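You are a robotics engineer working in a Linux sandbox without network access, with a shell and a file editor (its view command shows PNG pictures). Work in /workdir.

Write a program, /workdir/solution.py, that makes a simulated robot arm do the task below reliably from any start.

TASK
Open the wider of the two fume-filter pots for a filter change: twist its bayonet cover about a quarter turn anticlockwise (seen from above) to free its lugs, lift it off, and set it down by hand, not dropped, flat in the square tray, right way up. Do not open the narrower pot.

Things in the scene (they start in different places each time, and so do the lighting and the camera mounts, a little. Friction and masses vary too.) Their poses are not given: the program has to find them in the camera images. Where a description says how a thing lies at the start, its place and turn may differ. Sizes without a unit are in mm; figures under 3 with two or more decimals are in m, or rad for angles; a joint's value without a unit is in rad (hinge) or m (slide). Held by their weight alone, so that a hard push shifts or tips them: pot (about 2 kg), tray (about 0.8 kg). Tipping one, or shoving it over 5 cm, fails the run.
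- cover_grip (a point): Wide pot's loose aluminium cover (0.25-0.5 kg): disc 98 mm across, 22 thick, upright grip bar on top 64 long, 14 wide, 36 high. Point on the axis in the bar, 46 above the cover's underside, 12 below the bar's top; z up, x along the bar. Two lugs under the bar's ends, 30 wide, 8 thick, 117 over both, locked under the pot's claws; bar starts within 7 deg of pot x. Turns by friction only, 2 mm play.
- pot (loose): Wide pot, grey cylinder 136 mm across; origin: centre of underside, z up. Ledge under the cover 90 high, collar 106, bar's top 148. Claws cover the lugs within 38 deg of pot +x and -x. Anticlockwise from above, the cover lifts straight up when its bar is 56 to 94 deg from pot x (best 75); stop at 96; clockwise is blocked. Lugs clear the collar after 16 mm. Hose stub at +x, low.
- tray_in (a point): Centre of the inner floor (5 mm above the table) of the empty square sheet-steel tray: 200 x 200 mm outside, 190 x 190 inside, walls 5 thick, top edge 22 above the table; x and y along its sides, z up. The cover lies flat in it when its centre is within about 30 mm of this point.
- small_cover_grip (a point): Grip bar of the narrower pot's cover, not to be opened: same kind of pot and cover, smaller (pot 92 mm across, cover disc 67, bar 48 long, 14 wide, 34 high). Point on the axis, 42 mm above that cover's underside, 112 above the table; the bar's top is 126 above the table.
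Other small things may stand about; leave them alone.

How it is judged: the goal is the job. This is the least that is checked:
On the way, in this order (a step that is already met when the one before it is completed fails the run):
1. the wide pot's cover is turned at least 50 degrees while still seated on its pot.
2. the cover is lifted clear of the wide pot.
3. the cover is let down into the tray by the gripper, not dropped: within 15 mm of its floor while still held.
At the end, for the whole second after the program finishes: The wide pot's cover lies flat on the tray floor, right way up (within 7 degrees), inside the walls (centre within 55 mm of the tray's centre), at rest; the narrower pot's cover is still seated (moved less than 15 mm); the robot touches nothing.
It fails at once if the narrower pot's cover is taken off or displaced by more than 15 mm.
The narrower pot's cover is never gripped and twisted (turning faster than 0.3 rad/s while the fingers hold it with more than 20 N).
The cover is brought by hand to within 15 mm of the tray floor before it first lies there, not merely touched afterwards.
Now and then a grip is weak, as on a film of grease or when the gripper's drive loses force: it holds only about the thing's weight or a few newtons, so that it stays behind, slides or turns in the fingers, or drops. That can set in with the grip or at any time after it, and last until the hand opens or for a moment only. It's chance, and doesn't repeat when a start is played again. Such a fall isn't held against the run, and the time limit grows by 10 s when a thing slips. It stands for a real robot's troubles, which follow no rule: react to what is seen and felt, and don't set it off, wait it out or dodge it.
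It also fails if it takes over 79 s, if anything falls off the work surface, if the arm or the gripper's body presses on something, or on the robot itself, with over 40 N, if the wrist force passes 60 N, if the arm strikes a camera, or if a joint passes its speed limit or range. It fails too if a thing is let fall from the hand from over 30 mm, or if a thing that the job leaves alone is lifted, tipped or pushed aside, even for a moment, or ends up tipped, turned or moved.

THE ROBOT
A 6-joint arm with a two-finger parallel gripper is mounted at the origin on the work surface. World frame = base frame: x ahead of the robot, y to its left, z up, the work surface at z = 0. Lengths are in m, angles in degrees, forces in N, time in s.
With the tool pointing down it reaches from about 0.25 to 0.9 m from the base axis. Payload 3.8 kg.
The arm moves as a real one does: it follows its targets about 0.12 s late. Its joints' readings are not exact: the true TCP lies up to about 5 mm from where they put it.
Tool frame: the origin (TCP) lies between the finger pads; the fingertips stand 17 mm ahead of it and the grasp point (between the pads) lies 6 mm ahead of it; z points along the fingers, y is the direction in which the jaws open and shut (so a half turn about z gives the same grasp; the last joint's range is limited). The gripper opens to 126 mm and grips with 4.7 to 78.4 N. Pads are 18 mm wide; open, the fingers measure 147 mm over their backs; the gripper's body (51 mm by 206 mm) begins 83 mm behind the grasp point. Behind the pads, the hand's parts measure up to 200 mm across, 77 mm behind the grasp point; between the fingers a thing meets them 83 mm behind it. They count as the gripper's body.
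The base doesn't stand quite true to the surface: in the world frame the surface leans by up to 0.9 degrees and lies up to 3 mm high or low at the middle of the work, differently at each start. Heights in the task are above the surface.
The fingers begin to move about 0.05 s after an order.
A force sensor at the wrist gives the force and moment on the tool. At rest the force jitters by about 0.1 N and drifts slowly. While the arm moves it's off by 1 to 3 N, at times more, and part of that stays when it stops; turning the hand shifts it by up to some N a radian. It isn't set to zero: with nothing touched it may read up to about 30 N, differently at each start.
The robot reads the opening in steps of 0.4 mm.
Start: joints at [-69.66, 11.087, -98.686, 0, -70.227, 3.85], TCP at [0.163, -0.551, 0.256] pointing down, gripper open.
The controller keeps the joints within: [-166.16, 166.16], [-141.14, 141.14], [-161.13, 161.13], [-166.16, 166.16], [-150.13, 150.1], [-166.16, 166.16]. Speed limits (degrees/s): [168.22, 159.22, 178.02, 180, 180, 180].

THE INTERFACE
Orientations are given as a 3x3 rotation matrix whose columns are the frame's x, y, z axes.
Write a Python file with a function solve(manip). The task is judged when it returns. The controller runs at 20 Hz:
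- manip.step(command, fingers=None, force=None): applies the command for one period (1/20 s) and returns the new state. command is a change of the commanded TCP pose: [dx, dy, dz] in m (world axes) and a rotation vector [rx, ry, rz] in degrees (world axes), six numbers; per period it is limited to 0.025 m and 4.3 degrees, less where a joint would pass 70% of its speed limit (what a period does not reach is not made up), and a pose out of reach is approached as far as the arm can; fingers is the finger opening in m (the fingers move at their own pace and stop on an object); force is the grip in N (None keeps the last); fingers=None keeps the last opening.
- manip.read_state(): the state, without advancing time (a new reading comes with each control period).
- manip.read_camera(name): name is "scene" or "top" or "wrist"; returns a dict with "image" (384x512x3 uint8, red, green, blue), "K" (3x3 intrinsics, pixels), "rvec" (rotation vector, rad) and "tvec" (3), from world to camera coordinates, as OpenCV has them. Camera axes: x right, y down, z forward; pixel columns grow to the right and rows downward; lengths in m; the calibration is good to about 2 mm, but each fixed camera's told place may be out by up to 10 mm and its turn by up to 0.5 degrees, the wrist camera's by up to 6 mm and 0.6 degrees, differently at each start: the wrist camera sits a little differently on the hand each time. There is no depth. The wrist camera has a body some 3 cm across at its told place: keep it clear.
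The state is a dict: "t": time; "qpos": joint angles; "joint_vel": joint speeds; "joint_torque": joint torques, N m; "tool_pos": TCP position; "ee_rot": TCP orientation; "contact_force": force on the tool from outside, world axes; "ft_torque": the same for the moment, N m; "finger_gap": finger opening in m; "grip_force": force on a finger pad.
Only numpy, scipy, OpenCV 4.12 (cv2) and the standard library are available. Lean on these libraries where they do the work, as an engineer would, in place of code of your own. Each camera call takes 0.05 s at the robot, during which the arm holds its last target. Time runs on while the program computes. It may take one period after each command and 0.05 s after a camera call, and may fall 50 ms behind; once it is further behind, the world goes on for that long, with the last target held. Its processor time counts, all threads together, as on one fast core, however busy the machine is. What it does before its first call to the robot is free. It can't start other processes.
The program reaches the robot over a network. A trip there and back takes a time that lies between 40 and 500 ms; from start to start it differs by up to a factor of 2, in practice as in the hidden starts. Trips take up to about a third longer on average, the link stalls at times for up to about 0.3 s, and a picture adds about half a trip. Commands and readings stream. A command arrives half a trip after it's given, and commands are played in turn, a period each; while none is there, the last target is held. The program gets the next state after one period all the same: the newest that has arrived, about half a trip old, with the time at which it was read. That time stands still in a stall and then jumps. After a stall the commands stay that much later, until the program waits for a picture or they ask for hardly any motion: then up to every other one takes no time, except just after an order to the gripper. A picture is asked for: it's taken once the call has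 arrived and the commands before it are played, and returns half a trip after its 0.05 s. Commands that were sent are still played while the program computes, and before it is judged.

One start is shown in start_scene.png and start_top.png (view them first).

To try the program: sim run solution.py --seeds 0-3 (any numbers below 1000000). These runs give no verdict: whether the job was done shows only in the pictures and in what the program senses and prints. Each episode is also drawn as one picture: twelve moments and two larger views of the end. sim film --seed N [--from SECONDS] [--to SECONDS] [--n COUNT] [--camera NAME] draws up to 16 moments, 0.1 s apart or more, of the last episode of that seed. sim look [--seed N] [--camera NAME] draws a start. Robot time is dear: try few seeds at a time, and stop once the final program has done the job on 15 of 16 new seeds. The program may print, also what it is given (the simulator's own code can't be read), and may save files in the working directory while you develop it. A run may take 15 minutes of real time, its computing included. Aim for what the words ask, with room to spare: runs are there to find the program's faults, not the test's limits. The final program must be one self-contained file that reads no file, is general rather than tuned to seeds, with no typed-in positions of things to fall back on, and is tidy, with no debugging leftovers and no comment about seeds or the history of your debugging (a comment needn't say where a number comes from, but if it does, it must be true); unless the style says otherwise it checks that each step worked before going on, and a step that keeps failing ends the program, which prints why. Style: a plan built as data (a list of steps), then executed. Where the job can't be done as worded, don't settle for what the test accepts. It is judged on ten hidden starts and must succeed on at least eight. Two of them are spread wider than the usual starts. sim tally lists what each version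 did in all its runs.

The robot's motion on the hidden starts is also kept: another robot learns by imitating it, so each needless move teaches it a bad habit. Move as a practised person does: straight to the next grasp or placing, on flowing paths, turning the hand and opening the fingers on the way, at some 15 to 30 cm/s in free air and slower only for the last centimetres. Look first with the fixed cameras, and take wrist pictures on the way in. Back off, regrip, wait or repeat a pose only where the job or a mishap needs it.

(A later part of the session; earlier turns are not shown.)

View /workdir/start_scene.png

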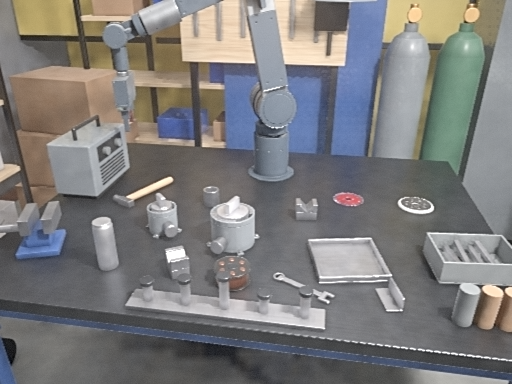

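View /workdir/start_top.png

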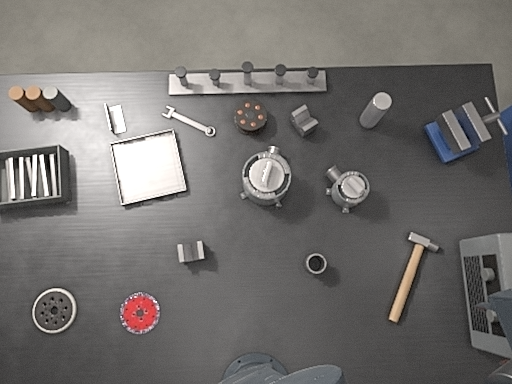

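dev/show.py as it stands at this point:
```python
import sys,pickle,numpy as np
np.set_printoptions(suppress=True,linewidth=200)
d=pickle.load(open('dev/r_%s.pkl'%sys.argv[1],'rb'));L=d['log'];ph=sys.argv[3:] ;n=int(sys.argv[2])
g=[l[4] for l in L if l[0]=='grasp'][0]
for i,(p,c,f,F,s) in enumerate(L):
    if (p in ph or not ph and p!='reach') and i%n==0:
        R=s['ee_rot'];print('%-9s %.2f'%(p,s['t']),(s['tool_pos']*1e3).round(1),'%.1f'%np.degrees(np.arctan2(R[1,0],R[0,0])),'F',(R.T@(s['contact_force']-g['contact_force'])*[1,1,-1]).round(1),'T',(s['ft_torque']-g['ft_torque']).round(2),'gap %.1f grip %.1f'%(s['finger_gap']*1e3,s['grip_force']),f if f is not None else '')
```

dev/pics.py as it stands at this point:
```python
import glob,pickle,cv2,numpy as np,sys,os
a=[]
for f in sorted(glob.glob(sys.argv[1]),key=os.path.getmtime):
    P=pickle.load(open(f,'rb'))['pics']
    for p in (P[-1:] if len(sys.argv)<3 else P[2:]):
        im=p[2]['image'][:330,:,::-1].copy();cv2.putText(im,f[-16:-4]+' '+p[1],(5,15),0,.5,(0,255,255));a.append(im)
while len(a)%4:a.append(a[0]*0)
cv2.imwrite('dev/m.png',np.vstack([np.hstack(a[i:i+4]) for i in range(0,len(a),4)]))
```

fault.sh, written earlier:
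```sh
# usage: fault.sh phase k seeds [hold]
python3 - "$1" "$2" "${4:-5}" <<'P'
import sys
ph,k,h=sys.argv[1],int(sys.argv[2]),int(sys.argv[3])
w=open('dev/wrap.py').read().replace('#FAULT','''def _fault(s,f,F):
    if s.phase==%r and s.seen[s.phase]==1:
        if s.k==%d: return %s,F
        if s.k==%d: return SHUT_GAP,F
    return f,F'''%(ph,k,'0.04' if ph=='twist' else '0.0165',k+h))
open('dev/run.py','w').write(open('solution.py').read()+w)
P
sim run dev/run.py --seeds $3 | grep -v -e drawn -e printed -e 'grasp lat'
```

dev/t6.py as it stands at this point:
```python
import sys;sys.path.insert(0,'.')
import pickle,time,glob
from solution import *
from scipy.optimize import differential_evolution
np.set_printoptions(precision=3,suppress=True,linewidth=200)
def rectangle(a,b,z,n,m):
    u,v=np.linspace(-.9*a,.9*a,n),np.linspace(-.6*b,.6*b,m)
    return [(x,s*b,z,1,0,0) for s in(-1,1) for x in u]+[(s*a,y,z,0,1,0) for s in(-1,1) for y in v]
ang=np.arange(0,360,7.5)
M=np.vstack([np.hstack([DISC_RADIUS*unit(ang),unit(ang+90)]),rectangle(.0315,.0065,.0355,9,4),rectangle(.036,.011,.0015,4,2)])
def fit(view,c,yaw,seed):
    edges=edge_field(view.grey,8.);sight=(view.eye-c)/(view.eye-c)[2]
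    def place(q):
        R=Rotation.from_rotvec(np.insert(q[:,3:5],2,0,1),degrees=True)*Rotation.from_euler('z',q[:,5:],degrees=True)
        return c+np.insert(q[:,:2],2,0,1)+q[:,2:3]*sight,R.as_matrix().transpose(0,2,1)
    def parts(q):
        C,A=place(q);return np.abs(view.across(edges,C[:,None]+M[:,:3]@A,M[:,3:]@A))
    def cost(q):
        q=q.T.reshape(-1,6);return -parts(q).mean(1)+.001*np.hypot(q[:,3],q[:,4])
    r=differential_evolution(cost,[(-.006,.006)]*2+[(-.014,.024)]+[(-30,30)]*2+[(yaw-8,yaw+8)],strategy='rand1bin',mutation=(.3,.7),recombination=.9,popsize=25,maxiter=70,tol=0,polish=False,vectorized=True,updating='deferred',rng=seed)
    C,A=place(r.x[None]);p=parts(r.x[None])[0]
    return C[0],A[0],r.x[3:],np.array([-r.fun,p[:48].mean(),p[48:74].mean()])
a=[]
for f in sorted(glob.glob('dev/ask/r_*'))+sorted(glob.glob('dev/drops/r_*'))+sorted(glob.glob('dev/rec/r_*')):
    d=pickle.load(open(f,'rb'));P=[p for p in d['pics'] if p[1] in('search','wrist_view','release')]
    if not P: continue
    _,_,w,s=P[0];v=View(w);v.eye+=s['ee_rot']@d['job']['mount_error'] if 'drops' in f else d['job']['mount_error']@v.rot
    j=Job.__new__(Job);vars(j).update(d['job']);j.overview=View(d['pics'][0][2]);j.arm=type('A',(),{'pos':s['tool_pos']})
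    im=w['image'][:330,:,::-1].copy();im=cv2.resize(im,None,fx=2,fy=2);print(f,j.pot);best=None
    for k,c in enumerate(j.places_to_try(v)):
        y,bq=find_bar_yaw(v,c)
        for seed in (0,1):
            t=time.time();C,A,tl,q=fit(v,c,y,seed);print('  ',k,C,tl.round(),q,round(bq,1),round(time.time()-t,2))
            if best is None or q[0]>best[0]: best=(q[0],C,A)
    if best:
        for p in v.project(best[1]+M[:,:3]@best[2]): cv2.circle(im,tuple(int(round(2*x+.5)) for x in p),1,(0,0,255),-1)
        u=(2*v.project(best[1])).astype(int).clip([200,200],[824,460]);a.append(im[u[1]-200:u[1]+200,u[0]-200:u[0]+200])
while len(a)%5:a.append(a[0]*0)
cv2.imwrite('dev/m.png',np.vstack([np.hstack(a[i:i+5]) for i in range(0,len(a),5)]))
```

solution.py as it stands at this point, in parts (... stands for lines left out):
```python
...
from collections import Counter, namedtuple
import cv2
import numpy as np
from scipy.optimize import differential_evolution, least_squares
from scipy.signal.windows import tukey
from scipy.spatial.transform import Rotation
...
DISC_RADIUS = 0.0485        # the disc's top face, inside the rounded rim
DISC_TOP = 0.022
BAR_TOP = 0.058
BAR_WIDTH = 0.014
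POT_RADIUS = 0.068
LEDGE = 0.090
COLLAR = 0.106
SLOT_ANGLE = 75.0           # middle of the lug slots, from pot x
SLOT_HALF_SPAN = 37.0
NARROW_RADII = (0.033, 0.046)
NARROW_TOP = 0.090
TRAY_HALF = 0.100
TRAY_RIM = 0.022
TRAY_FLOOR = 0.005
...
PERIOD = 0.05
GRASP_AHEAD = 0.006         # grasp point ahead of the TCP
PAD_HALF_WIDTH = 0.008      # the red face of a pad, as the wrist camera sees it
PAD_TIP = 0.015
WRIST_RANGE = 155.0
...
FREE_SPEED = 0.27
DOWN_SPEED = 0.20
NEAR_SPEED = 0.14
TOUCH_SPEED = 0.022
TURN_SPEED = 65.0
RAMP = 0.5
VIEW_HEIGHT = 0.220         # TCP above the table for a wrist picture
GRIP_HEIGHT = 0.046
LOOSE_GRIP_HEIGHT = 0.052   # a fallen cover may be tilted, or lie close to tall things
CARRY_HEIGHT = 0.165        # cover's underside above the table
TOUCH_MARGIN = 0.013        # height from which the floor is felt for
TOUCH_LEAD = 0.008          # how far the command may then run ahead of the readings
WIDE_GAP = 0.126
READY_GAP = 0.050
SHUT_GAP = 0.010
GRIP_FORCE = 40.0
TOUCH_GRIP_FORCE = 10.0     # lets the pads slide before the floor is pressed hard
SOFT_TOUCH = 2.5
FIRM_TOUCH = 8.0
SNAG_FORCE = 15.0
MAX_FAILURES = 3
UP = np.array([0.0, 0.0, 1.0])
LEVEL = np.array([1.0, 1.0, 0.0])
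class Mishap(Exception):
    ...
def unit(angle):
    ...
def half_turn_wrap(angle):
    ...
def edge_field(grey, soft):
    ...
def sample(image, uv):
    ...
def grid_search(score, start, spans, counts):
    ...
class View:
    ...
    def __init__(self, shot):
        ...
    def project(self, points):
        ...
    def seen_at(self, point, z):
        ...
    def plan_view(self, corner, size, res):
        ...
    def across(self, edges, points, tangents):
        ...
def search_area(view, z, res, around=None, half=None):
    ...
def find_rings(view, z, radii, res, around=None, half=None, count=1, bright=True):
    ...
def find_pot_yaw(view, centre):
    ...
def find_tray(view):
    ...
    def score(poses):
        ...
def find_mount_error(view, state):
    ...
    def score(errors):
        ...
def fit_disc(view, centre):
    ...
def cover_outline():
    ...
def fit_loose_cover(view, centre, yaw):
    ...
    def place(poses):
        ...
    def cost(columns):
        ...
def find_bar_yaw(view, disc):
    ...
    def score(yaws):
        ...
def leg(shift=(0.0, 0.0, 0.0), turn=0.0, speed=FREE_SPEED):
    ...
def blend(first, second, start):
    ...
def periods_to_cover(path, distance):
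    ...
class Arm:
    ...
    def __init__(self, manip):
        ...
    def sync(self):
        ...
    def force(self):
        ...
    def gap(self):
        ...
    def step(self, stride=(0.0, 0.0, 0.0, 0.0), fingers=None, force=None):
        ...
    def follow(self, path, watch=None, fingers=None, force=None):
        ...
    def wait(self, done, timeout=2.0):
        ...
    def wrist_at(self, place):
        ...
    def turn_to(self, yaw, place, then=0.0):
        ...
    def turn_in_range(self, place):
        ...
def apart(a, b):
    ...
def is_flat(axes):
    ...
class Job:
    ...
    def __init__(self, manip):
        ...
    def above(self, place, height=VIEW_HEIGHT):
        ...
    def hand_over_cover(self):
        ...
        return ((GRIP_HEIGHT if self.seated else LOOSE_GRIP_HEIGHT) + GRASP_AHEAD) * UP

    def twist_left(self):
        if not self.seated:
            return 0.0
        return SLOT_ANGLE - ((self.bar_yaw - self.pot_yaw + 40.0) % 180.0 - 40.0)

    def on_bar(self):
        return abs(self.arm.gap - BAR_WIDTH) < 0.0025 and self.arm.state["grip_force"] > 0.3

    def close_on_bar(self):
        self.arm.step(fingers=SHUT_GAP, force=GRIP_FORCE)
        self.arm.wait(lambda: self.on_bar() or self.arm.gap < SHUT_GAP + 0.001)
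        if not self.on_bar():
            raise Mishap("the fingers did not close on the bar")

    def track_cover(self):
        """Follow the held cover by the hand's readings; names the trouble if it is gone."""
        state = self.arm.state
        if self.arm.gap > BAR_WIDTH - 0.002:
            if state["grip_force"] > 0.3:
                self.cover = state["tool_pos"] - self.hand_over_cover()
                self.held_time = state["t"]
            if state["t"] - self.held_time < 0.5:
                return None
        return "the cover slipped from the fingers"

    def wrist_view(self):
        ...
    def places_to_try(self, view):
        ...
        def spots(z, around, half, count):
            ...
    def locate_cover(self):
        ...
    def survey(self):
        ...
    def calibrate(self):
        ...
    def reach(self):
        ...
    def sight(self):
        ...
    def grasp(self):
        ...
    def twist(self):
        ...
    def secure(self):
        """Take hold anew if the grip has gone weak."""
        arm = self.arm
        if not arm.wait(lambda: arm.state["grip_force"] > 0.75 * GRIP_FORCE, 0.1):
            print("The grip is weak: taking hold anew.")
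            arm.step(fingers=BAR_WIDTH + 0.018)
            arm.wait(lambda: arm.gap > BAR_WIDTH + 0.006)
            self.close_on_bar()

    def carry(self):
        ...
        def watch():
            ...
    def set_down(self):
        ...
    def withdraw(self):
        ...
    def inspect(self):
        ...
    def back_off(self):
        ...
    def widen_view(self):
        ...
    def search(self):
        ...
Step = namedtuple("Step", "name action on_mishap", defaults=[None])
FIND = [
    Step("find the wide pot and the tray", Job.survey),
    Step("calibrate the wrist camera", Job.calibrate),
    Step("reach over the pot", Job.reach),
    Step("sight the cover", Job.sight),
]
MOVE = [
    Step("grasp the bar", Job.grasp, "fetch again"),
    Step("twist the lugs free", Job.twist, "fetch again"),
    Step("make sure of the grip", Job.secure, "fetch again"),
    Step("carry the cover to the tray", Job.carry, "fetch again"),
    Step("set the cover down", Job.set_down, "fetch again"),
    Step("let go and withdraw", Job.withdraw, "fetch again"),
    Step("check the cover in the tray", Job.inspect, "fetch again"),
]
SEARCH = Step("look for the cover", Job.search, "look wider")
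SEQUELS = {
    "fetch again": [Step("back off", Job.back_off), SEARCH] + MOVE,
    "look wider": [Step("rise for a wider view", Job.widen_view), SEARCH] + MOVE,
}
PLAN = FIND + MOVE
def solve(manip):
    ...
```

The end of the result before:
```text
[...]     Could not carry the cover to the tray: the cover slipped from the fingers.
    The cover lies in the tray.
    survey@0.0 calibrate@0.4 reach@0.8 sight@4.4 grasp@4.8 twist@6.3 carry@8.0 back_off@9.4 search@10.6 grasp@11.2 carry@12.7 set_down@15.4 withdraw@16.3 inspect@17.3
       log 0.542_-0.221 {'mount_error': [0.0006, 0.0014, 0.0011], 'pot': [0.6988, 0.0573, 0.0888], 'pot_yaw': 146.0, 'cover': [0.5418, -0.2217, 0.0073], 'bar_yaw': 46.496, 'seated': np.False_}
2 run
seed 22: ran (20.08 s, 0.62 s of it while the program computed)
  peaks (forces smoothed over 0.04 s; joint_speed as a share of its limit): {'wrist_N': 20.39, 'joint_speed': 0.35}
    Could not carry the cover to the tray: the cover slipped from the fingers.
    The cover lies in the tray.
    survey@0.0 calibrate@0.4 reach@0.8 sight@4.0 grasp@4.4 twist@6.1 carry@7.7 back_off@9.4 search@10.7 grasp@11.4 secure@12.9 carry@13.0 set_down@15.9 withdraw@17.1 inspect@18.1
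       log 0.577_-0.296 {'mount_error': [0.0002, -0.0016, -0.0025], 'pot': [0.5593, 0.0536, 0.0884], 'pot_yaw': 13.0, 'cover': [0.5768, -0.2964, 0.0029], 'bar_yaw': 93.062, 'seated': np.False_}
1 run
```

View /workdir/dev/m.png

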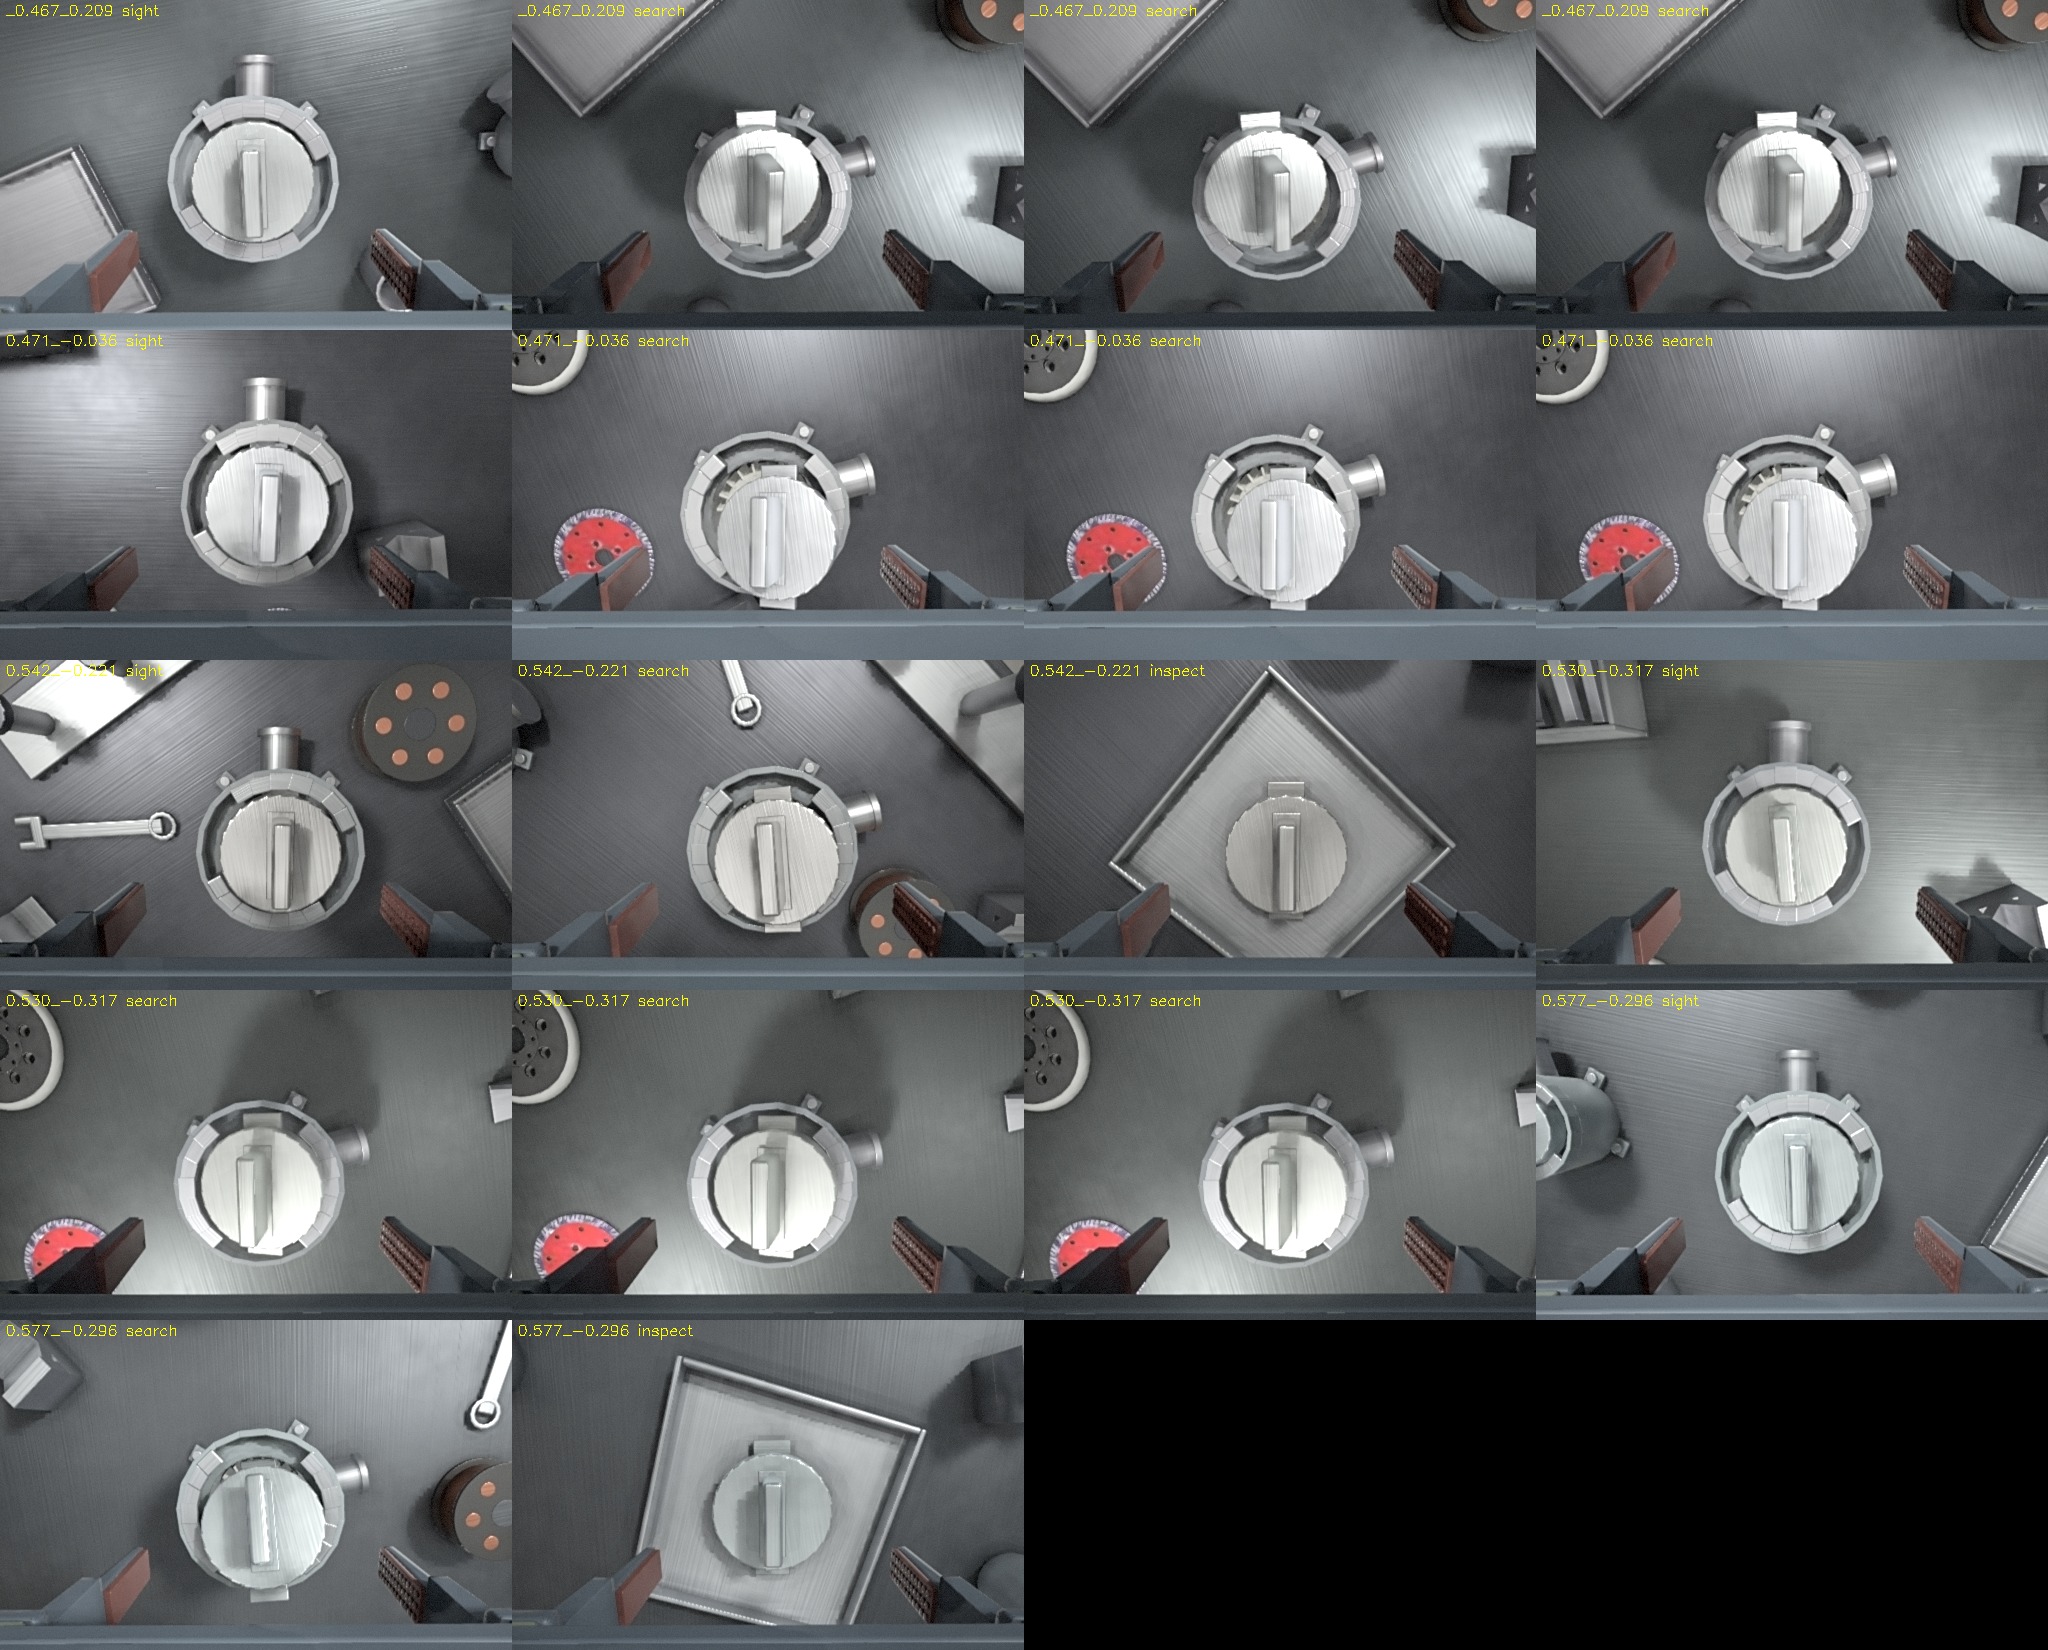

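```bash
cd /workdir; python3 dev/show.py 0.471_-0.036 4 grasp | sed -n '18,24p'; python3 - <<'E'
exec(open('dev/ed.py').read())
between("    def on_bar(self)","    def track_cover",'''    def close_on_bar(self):
        arm = self.arm
        widest = BAR_WIDTH + (0.0025 if self.seated else 0.012)     # a tilted bar spans more

        def on_bar():
            return BAR_WIDTH - 0.002 < arm.gap < widest and arm.state["grip_force"] > 0.3

        arm.step(fingers=SHUT_GAP, force=GRIP_FORCE)
        arm.wait(lambda: on_bar() or arm.gap < SHUT_GAP + 0.001, 1.5)
        if not on_bar():
            raise Mishap("the fingers did not close on the bar")

''')
rep('''            arm.step(fingers=BAR_WIDTH + 0.018)
            arm.wait(lambda: arm.gap > BAR_WIDTH + 0.006)
''','''            gap = arm.gap
            arm.step(fingers=gap + 0.018)
            arm.wait(lambda: arm.gap > gap + 0.006)
''')
save()
E
rm dev/r_*; bash dev/fault.sh carry 16 24-25; bash dev/fault.sh carry 15 20-20; python3 dev/pics.py 'dev/r_*' all; python3 dev/show.py 0.471_-0.036 3 carry set_down | tail -36
```

View /workdir/dev/m.png

```text
grasp     14.12 [417.5 337.8 155.2] 74.3 F [ 0.7 -5.   9.3] T [0.33 0.8  0.01] gap 18.1 grip 36.2 
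grasp     14.32 [417.5 337.8 155.2] 74.3 F [ 0.7 -5.1  9.3] T [0.32 0.81 0.02] gap 18.1 grip 36.2 
grasp     14.52 [417.5 337.8 155.2] 74.3 F [ 0.7 -5.   9.3] T [0.33 0.8  0.02] gap 18.1 grip 36.2 
grasp     14.72 [417.5 337.8 155.2] 74.3 F [ 0.7 -5.   9.4] T [0.34 0.8  0.02] gap 18.1 grip 36.2 
grasp     14.92 [417.5 337.8 155.2] 74.3 F [ 0.8 -5.   9.3] T [0.33 0.81 0.02] gap 18.1 grip 36.2 
grasp     16.64 [421.4 348.4 224.7] 74.3 F [0.1 0.7 0.2] T [-0.06 -0.05 -0.04] gap 125.8 grip 0.0 
grasp     16.84 [421.4 348.5 224.7] 74.3 F [-0.1  0.6  0.2] T [-0.06 -0.05 -0.04] gap 121.0 grip 0.0 
seed 24: ran (20.44 s, 0.5 s of it while the program computed)
  peaks (forces smoothed over 0.04 s; joint_speed as a share of its limit): {'wrist_N': 19.46, 'joint_speed': 0.34}
    Could not carry the cover to the tray: the cover slipped from the fingers.
    The cover lies in the tray.
    survey@0.0 calibrate@0.4 reach@0.8 sight@4.8 grasp@5.2 twist@6.7 carry@8.4 back_off@10.0 search@11.2 grasp@11.8 carry@13.2 set_down@16.2 withdraw@17.6 inspect@18.6
       log 0.471_-0.036 {'mount_error': [0.0053, 0.0056, -0.0002], 'pot': [0.4211, 0.3481, 0.093], 'pot_yaw': 0.0, 'cover': [0.4713, -0.0363, 0.0022], 'bar_yaw': 74.4553, 'seated': np.False_}
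seed 25: ran (18.56 s, 0.66 s of it while the program computed)
  peaks (forces smoothed over 0.04 s; joint_speed as a share of its limit): {'wrist_N': 18.13, 'joint_speed': 0.34}
    Could not carry the cover to the tray: the cover slipped from the fingers.
    The cover lies in the tray.
    survey@0.0 calibrate@0.4 reach@0.8 sight@3.6 grasp@4.0 twist@5.6 carry@7.3 back_off@8.8 search@10.0 grasp@10.7 carry@12.1 set_down@14.7 withdraw@15.7 inspect@16.6
       log 0.467_0.209 {'mount_error': [0.005, -0.0026, -0.0004], 'pot': [0.5348, -0.0466, 0.0908], 'pot_yaw': 169.0, 'cover': [0.4674, 0.2097, 0.0063], 'bar_yaw': 64.4462, 'seated': np.False_}
2 run
seed 20: ran (22.67 s, 0.79 s of it while the program computed)
  peaks (forces smoothed over 0.04 s; joint_speed as a share of its limit): {'wrist_N': 22.26, 'joint_speed': 0.35}
    Could not carry the cover to the tray: the cover slipped from the fingers.
    The cover lies in the tray.
    survey@0.0 calibrate@0.5 reach@1.1 sight@5.2 grasp@5.7 twist@7.4 carry@9.0 back_off@10.6 search@11.9 grasp@12.7 secure@14.3 carry@14.3 set_down@18.6 withdraw@19.3 inspect@20.3
       log 0.530_-0.317 {'mount_error': [0.0006, -0.0006, 0.0032], 'pot': [0.4622, 0.3917, 0.0861], 'pot_yaw': 1.0, 'cover': [0.5303, -0.3179, 0.0087], 'bar_yaw': 77.8594, 'seated': np.False_}
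1 run
carry     8.98 [420.6 347.9 145.9] 74.9 F [2.1 1.5 0.6] T [ 0.21 -0.62 -0.03] gap 13.7 grip 40.0 
carry     9.13 [417.7 344.7 156.4] 74.9 F [ 0.8  1.1 -5.9] T [ 0.02 -0.27 -0.05] gap 13.7 grip 39.9 
carry     9.28 [420.4 346.9 180.7] 75.0 F [ 0.5  0.8 -4.9] T [ 0.01 -0.09 -0.04] gap 13.7 grip 39.9 
carry     9.43 [422.3 342.  201.9] 75.1 F [ 0.9 -0.4 -2.9] T [ 0.09 -0.05 -0.06] gap 13.7 grip 39.9 
carry     9.58 [428.3 323.2 218.8] 75.2 F [0.8 0.9 1.5] T [ 0.01 -0.07 -0.06] gap 16.2 grip 0.0 
carry     9.73 [432.5 287.2 223.8] 75.1 F [-0.5 -0.4  1.1] T [-0.07 -0.04 -0.07] gap 13.3 grip 0.0 
carry     9.88 [436.9 247.6 224.1] 75.0 F [ 0.6  0.9 -0.6] T [-0.11 -0.04 -0.05] gap 10.0 grip 0.0 
carry     13.32 [417.5 337.7 154.9] 74.5 F [ 0.1 -5.1  9. ] T [0.29 0.81 0.02] gap 18.1 grip 36.1 
carry     13.47 [417.5 337.7 154.9] 74.5 F [ 0.1 -5.1  9. ] T [0.28 0.8  0.02] gap 18.1 grip 36.1 
carry     13.62 [417.5 337.7 154.9] 74.5 F [ 0.1 -5.2  9.1] T [0.28 0.8  0.03] gap 18.1 grip 36.1 
carry     13.78 [416.3 336.6 156.9] 74.5 F [ 3.   5.8 -4.4] T [ 0.33 -1.61  0.04] gap 17.3 grip 35.4 
carry     13.93 [414.1 334.3 176.1] 74.4 F [-0.3 -0.7 -4. ] T [-0.08  0.02 -0.05] gap 13.7 grip 40.0 
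carry     14.07 [418.2 331.  204.4] 74.5 F [ 1.6 -0.5 -3.5] T [ 0.14 -0.07 -0.06] gap 13.7 grip 40.0 
carry     14.22 [424.5 312.  224.7] 74.6 F [ 2.7  0.5 -3.5] T [ 0.13 -0.08 -0.05] gap 13.7 grip 40.0 
carry     14.38 [430.1 276.7 230.6] 74.5 F [-0.4  1.8 -4. ] T [-0.04 -0.04 -0.05] gap 13.7 grip 40.0 
carry     14.53 [434.9 236.5 230. ] 74.4 F [-0.2  0.2 -4.8] T [-0.07 -0.05 -0.04] gap 13.7 grip 40.0 
carry     14.68 [440.4 197.1 230.1] 74.4 F [ 0.2 -0.3 -5. ] T [-0.07 -0.06 -0.06] gap 13.7 grip 40.0 
carry     14.82 [446.  157.9 230.1] 74.4 F [ 0.5  0.6 -3.5] T [-0.07 -0.05 -0.05] gap 13.7 grip 40.0 
carry     14.97 [451.7 118.8 230.2] 74.4 F [-0.1  0.1 -4.5] T [-0.07 -0.05 -0.05] gap 13.7 grip 40.0 
carry     15.12 [457.4  79.5 230.2] 74.4 F [ 0.2  1.4 -3.9] T [-0.06 -0.04 -0.05] gap 13.7 grip 40.0 
carry     15.28 [462.4  40.2 230.2] 74.4 F [ 0.1  1.4 -3.6] T [-0.07 -0.07 -0.06] gap 13.7 grip 40.0 
carry     15.43 [464.8   2.2 227.9] 74.3 F [-0.5  0.1 -4.1] T [-0.17  0.06 -0.06] gap 13.7 grip 40.0 
carry     15.57 [472.  -25.2 215.3] 74.1 F [-1.2  1.  -3.4] T [-0.24 -0.05 -0.06] gap 13.7 grip 40.0 
carry     15.72 [473.6 -36.7 189.2] 74.1 F [-1.8  1.3 -4.3] T [-0.17 -0.05 -0.04] gap 13.7 grip 40.0 
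carry     15.88 [473.4 -37.9 160.3] 74.2 F [-0.3  0.4 -4.4] T [-0.08 -0.03 -0.05] gap 14.0 grip 10.0 
carry     16.02 [473.8 -37.9 132.1] 74.2 F [-0.2  0.3 -5.1] T [-0.06 -0.05 -0.06] gap 14.0 grip 10.0 
carry     16.18 [473.5 -37.9 106.5] 74.2 F [-0.8  0.8 -5.4] T [-0.07 -0.05 -0.05] gap 14.0 grip 10.0 
set_down  16.32 [472.9 -38.   88.8] 74.2 F [ 0.3  0.7 -5.9] T [-0.06 -0.08 -0.05] gap 14.0 grip 10.0 
set_down  16.48 [471.8 -38.   81.4] 74.2 F [-0.4  0.6 -4.6] T [-0.06 -0.03 -0.05] gap 14.0 grip 10.0 
set_down  16.62 [472.2 -38.   78.2] 74.2 F [-0.3  0.3 -4.4] T [-0.06 -0.07 -0.05] gap 14.0 grip 10.0 
set_down  16.77 [471.5 -38.   74. ] 74.2 F [-0.1  0.4 -4.1] T [-0.06 -0.06 -0.04] gap 14.0 grip 10.0 
set_down  16.93 [471.  -37.2  71.3] 74.3 F [-0.5  0.1 -4.3] T [-0.06 -0.04 -0.05] gap 14.0 grip 10.0 
set_down  17.07 [471.6 -36.5  69.2] 74.4 F [-0.2  0.2 -4.3] T [-0.07 -0.06 -0.06] gap 14.0 grip 10.0 
set_down  17.23 [471.6 -36.3  65.8] 74.4 F [-0.6  0.2 -1.9] T [-0.04 -0.09 -0.04] gap 14.0 grip 10.0 
set_down  17.38 [471.3 -36.3  62.8] 74.5 F [-0.9  0.1 -2.1] T [-0.04 -0.09 -0.05] gap 14.0 grip 10.0 
set_down  17.52 [471.2 -36.3  60.5] 74.5 F [-0.5 -0.9  2.2] T [-0.06 -0.01 -0.05] gap 14.0 grip 10.0
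```

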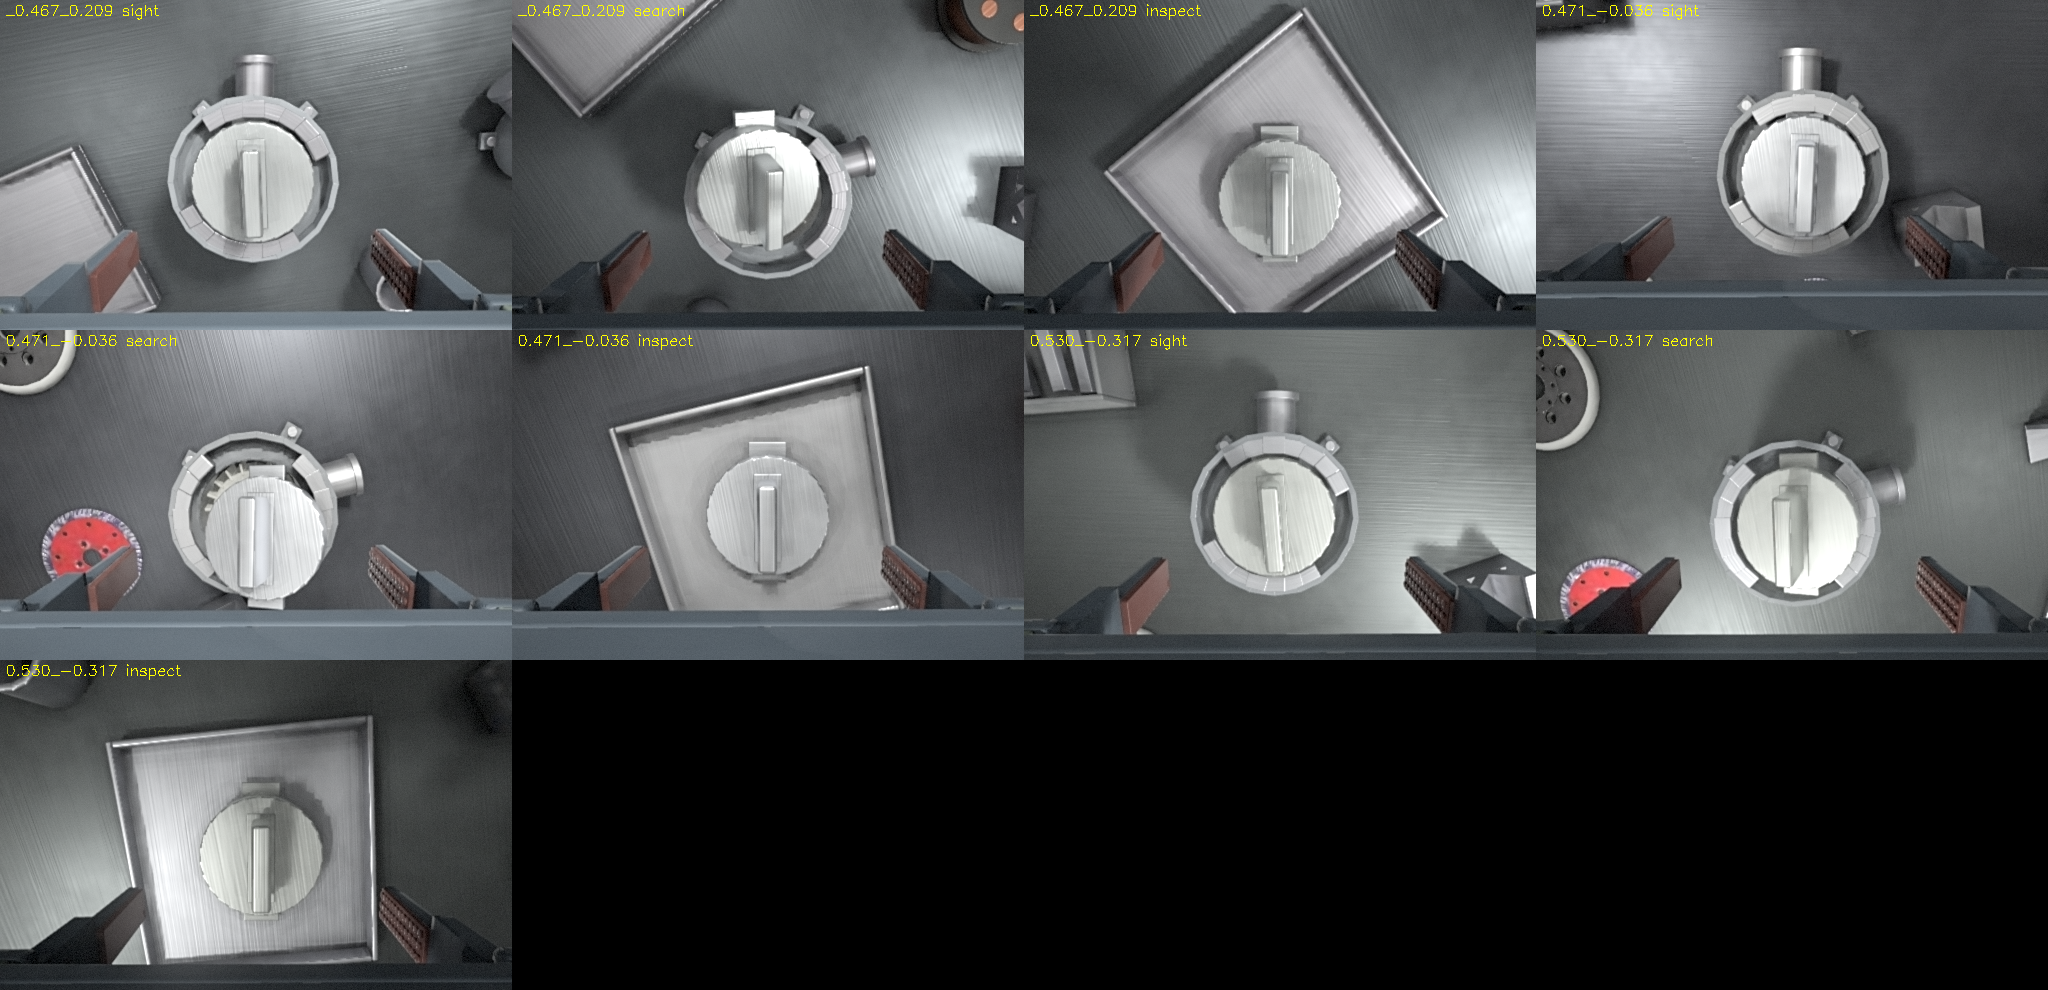

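```bash
cd /workdir; cat > dev/acc.py <<'E'
import sys;sys.path.insert(0,'.')
import pickle,glob,solution
from solution import *
np.set_printoptions(precision=1,suppress=True)
for f in sorted(sum([glob.glob(a) for a in sys.argv[1:]],[])):
    d=pickle.load(open(f,'rb'));J=d['job'];_,ph,w,s=d['pics'][-1]
    if ph!='inspect': print(f,'no inspect');continue
    v=View(w);v.eye=v.eye+J['mount_error']@v.rot;top=View(d['pics'][0][2]);raw,_=find_tray(top)
    (c,_),=find_rings(v,J['tray'][2]+.022,(DISC_RADIUS,),.002,J['tray'],.12,bright=False);R=s['ee_rot']
    c,A,q=fit_loose_cover(v,c,np.degrees(np.arctan2(R[1,0],R[0,0])))
    e=edge_field(v.grey,6.);al=np.linspace(-.9,.9,20)[:,None]
    def sc(p):
        y=p[:,2,None,None]+np.arange(0.,360,90)[:,None];t=unit(y+90)
        return v.across(e,np.insert(p[:,:2],2,c[2]-.005,1)[:,None,None]+.1*(unit(y)+al*t),t).mean((1,2))
    p,qq=grid_search(sc,[*c[:2],45],(.03,.03,45),(25,25,46))
    print(f[-18:],'cover-tray',(c[:2]-p[:2])*1e3,'uncorrected',(raw[:2]-p[:2])*1e3,'q %.2f tilt %.1f trayq %.2f'%(q,np.degrees(np.arccos(A[2,2])),qq),'floor err %.1f'%((J['cover'][2]-J['tray'][2])*1e3))
E
python3 dev/acc.py 'dev/rec/r_*'; python3 -c "
import pickle
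from solution import *
d=pickle.load(open('dev/g_00.pkl','rb'));P=[View(d[c]).kr@np.c_[np.eye(3),-View(d[c]).eye] for c in('top','scene')]
for a,b in(((372,103),(119,221)),((253,64),(230,272))):
  X=cv2.triangulatePoints(P[0],P[1],np.array(a,float),np.array(b,float));print((X[:3]/X[3]).ravel())"; rm dev/r_*;  bash dev/fault.sh carry 50 25-25 2; bash dev/fault.sh carry 53 25-25 2; bash dev/fault.sh set_down 3 25-25 2
```

```text
[ 0.78262724 -0.33645909  0.15189789]
[ 0.91734627 -0.00185419  0.11965726]
seed 25: stopped at 10.06 s: the force at the wrist passed 60 N (10.06 s, 0.15 s of it while the program computed)
  peaks (forces smoothed over 0.04 s; joint_speed as a share of its limit): {'wrist_N': 61.19, 'joint_speed': 0.34}
1 run
seed 25: ran (19.94 s, 0.64 s of it while the program computed)
  peaks (forces smoothed over 0.04 s; joint_speed as a share of its limit): {'wrist_N': 18.11, 'joint_speed': 0.34}
    Could not set the cover down: the cover slipped from the fingers.
    The cover lies in the tray.
    survey@0.0 calibrate@0.3 reach@0.7 sight@3.5 grasp@3.9 twist@5.5 carry@7.1 set_down@9.8 back_off@10.5 search@12.0 grasp@12.8 secure@14.9 carry@15.0 set_down@16.1 withdraw@17.1 inspect@18.1
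       log 0.467_0.209 {'mount_error': [0.005, -0.0026, -0.0004], 'pot': [0.5347, -0.0466, 0.0908], 'pot_yaw': 169.0, 'cover': [0.4676, 0.2093, 0.0056], 'bar_yaw': 63.3313, 'seated': False}
1 run
seed 25: ran (13.24 s, 0.24 s of it while the program computed)
  peaks (forces smoothed over 0.04 s; joint_speed as a share of its limit): {'wrist_N': 18.02, 'joint_speed': 0.34}
    The cover lies in the tray.
    survey@0.0 calibrate@0.3 reach@0.7 sight@3.5 grasp@3.9 twist@5.5 carry@7.1 set_down@9.8 withdraw@10.3 inspect@11.3
       log 0.467_0.209 {'mount_error': [0.005, -0.0026, -0.0004], 'pot': [0.5347, -0.0466, 0.0908], 'pot_yaw': 169.0, 'cover': [0.4687, 0.21, 0.017], 'bar_yaw': 171.8333, 'seated': True}
1 run
Traceback (most recent call last):
  File "/workdir/dev/acc.py", line 15, in <module>
    p,qq=grid_search(sc,[*c[:2],45],(.03,.03,45),(25,25,46))
         ~~~~~~~~~~~^^^^^^^^^^^^^^^^^^^^^^^^^^^^^^^^^^^^^^^^
  File "/workdir/solution.py", line 101, in grid_search
    values = score(trials)
  File "/workdir/dev/acc.py", line 14, in sc
    return v.across(e,np.insert(p[:,:2],2,c[2]-.005,1)[:,None,None]+.1*(unit(y)+al*t),t).mean((1,2))
           ~~~~~~~~^^^^^^^^^^^^^^^^^^^^^^^^^^^^^^^^^^^^^^^^^^^^^^^^^^^^^^^^^^^^^^^^^^^^^
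  File "/workdir/solution.py", line 136, in across
    g = sample(edges, uv)
  File "/workdir/solution.py", line 92, in sample
    return cv2.remap(image, grid, None, cv2.INTER_LINEAR).reshape(uv.shape[:-1] + image.shape[2:])
           ~~~~~~~~~^^^^^^^^^^^^^^^^^^^^^^^^^^^^^^^^^^^^^
cv2.error: OpenCV(4.12.0) /io/opencv/modules/imgproc/src/imgwarp.cpp:1713: error: (-215:Assertion failed) dst.cols < SHRT_MAX && dst.rows < SHRT_MAX && src.cols < SHRT_MAX && src.rows < SHRT_MAX in function 'remap'
```

```bash
cd /workdir; sed -i 's/(25,25,46))/(13,13,31))/' dev/acc.py; python3 dev/acc.py 'dev/rec/r_*'; cp solution.py dev/keep.py; sed -i 's/^SHUT_GAP = 0.010/SHUT_GAP = 0.013/; s/arm.gap < SHUT_GAP + 0.001/False/' solution.py; for k in 49 50 51; do bash dev/fault.sh carry $k 25-25 2; done; python3 dev/show.py 0.467_0.209 2 carry set_down | tail -30; cp dev/keep.py solution.py
```

```text
/r_0.467_0.209.pkl cover-tray [-0.6 -1.3] uncorrected [-11.3  -1. ] q 0.75 tilt 2.6 trayq 0.82 floor err -1.6
r_0.471_-0.036.pkl cover-tray [ 3.1 13.7] uncorrected [-5.8 26. ] q 0.74 tilt 1.3 trayq 0.54 floor err -3.4
r_0.530_-0.317.pkl cover-tray [9.4 9.4] uncorrected [4.7 4.4] q 0.73 tilt 2.3 trayq 0.61 floor err 7.3
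r_0.542_-0.221.pkl cover-tray [11.9  7.5] uncorrected [22.9 22.6] q 0.78 tilt 1.9 trayq 0.42 floor err 4.2
r_0.577_-0.296.pkl cover-tray [ 5.6 11.9] uncorrected [-2.2 12. ] q 0.72 tilt 1.5 trayq 0.57 floor err 2.0
r_0.600_-0.007.pkl cover-tray [ 4.4 -0. ] uncorrected [ 7.9 -0. ] q 0.68 tilt 2.3 trayq 0.73 floor err -2.5
r_0.600_-0.008.pkl cover-tray [ 4.4 -0.6] uncorrected [ 7.6 -0.2] q 0.67 tilt 2.9 trayq 0.72 floor err -3.4
r_0.642_-0.032.pkl cover-tray [4.4 0.6] uncorrected [ 3.  -0.7] q 0.76 tilt 0.9 trayq 0.77 floor err 6.3
seed 25: stopped at 10.37 s: the force at the wrist passed 60 N (10.37 s, 0.45 s of it while the program computed)
  peaks (forces smoothed over 0.04 s; joint_speed as a share of its limit): {'wrist_N': 65.58, 'joint_speed': 0.34}
1 run
seed 25: ran (13.16 s, 0.41 s of it while the program computed)
  peaks (forces smoothed over 0.04 s; joint_speed as a share of its limit): {'wrist_N': 18.06, 'joint_speed': 0.34}
    The cover lies in the tray.
    survey@0.0 calibrate@0.4 reach@0.8 sight@3.7 grasp@4.0 twist@5.7 carry@7.3 set_down@10.0 withdraw@10.2 inspect@11.2
       log 0.467_0.209 {'mount_error': [0.005, -0.0026, -0.0004], 'pot': [0.5348, -0.0467, 0.0908], 'pot_yaw': 169.0, 'cover': [0.4688, 0.2101, 0.0243], 'bar_yaw': 171.8333, 'seated': True}
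1 run
seed 25: ran (13.22 s, 0.42 s of it while the program computed)
  peaks (forces smoothed over 0.04 s; joint_speed as a share of its limit): {'wrist_N': 18.21, 'joint_speed': 0.34}
    The cover lies in the tray.
    survey@0.0 calibrate@0.4 reach@0.8 sight@3.6 grasp@4.0 twist@5.7 carry@7.3 set_down@10.0 withdraw@10.3 inspect@11.3
       log 0.467_0.209 {'mount_error': [0.005, -0.0026, -0.0004], 'pot': [0.5347, -0.0466, 0.0907], 'pot_yaw': 169.0, 'cover': [0.4684, 0.2099, 0.0223], 'bar_yaw': 171.8333, 'seated': True}
1 run
carry     7.41 [535.  -46.6 143.3] 61.2 F [ 0.7 -0.4  8.6] T [ 0.51  0.39 -0.16] gap 13.7 grip 35.2 
carry     7.51 [535.  -46.6 143.3] 63.1 F [ 1.7 -0.2  8.9] T [ 0.54  0.39 -0.16] gap 13.7 grip 35.3 
carry     7.61 [535.  -46.6 143.3] 63.8 F [1.3 0.1 8.9] T [ 0.54  0.4  -0.17] gap 13.7 grip 35.3 
carry     7.71 [535.  -46.6 143.3] 63.9 F [ 1.6 -0.   8.9] T [ 0.55  0.38 -0.17] gap 13.7 grip 35.3 
carry     7.81 [534.9 -46.6 143.3] 64.0 F [2.4 1.5 8.9] T [ 0.54  0.02 -0.17] gap 13.7 grip 35.3 
carry     7.91 [531.3 -46.6 145.3] 64.0 F [ 2.1  4.8 -6.9] T [ 0.12 -1.54 -0.06] gap 13.7 grip 35.3 
carry     8.01 [530.  -46.5 155.4] 64.0 F [ 0.4  1.  -5.3] T [ 0.02 -0.21 -0.07] gap 13.7 grip 35.0 
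carry     8.11 [532.2 -46.6 171.4] 64.0 F [ 0.2  1.  -3.6] T [-0.01 -0.04 -0.07] gap 13.7 grip 35.1 
carry     8.21 [534.1 -46.6 187.5] 63.9 F [-0.2  0.6 -3.6] T [-0.03 -0.07 -0.06] gap 13.7 grip 35.1 
carry     8.31 [533.1 -43.1 200.5] 63.6 F [-0.6  1.8 -3.2] T [-0.21 -0.05 -0.07] gap 13.7 grip 35.1 
carry     8.41 [530.4 -30.4 210.4] 63.5 F [-1.2  0.2 -4.5] T [-0.19  0.08 -0.06] gap 13.7 grip 35.1 
carry     8.51 [528.9 -10.1 218.9] 63.6 F [-0.1  0.8 -3.9] T [-0.08 -0.08 -0.07] gap 13.7 grip 35.1 
carry     8.61 [523.6  14.  222.4] 63.7 F [-0.2 -0.5 -3.7] T [-0.02 -0.02 -0.07] gap 13.7 grip 35.1 
carry     8.71 [516.3  39.  222.4] 63.8 F [-0.2  0.1 -3.4] T [-0.01  0.01 -0.06] gap 13.7 grip 35.1 
carry     8.81 [509.3  64.1 222.2] 63.8 F [-1.1 -0.6 -4.2] T [-0.    0.02 -0.06] gap 13.7 grip 35.1 
carry     8.91 [502.6  89.1 222.2] 63.8 F [ 0.3  0.9 -4.4] T [-0.01  0.02 -0.06] gap 13.7 grip 35.1 
carry     9.01 [496.  114.  222.2] 63.8 F [ 0.2  0.3 -4.7] T [-0.01  0.01 -0.06] gap 13.7 grip 35.1 
carry     9.11 [489.4 138.9 222.2] 63.8 F [-0.2  0.5 -5.6] T [ 0.    0.   -0.06] gap 13.7 grip 35.1 
carry     9.21 [482.  162.8 222.2] 63.9 F [ 0.1  0.4 -4. ] T [ 0.06  0.03 -0.07] gap 13.7 grip 35.1 
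carry     9.31 [477.  184.4 218.4] 64.0 F [ 1.2 -0.4 -3.1] T [ 0.13  0.03 -0.06] gap 13.7 grip 35.1 
carry     9.41 [473.7 200.2 206.8] 64.1 F [ 0.4 -0.3 -2.2] T [ 0.16  0.03 -0.07] gap 13.7 grip 35.1 
carry     9.51 [470.6 207.9 187.8] 64.1 F [ 1.  -0.7 -4.3] T [ 0.1   0.06 -0.06] gap 13.7 grip 35.1 
carry     9.61 [469.1 210.1 167.9] 64.1 F [ 0.4 -0.1 -4.8] T [ 0.01 -0.02 -0.07] gap 14.0 grip 10.0 
carry     9.71 [469.1 210.3 148.9] 64.0 F [-0.8 -0.1 -4.2] T [ 0.    0.01 -0.07] gap 14.0 grip 10.0 
carry     9.81 [469.3 210.4 130.1] 64.0 F [-0.3  0.  -4.6] T [ 0.01 -0.   -0.07] gap 14.0 grip 10.0 
carry     9.91 [469.4 210.4 111.7] 64.0 F [ 0.5  0.3 -4.7] T [-0.   -0.01 -0.07] gap 14.0 grip 10.0 
carry     10.01 [469.  210.2  95.4] 64.0 F [-0.1  0.3 -4.6] T [-0.02  0.03 -0.06] gap 14.0 grip 10.0 
set_down  10.11 [468.9 210.2  83. ] 64.0 F [ 0.5 -0.  -1. ] T [ 0.   -0.01 -0.07] gap 15.5 grip 0.0 
set_down  10.21 [468.7 210.   75.7] 64.0 F [ 0.7  0.9 -2. ] T [-0.05 -0.28 -0.07] gap 14.4 grip 0.9
```

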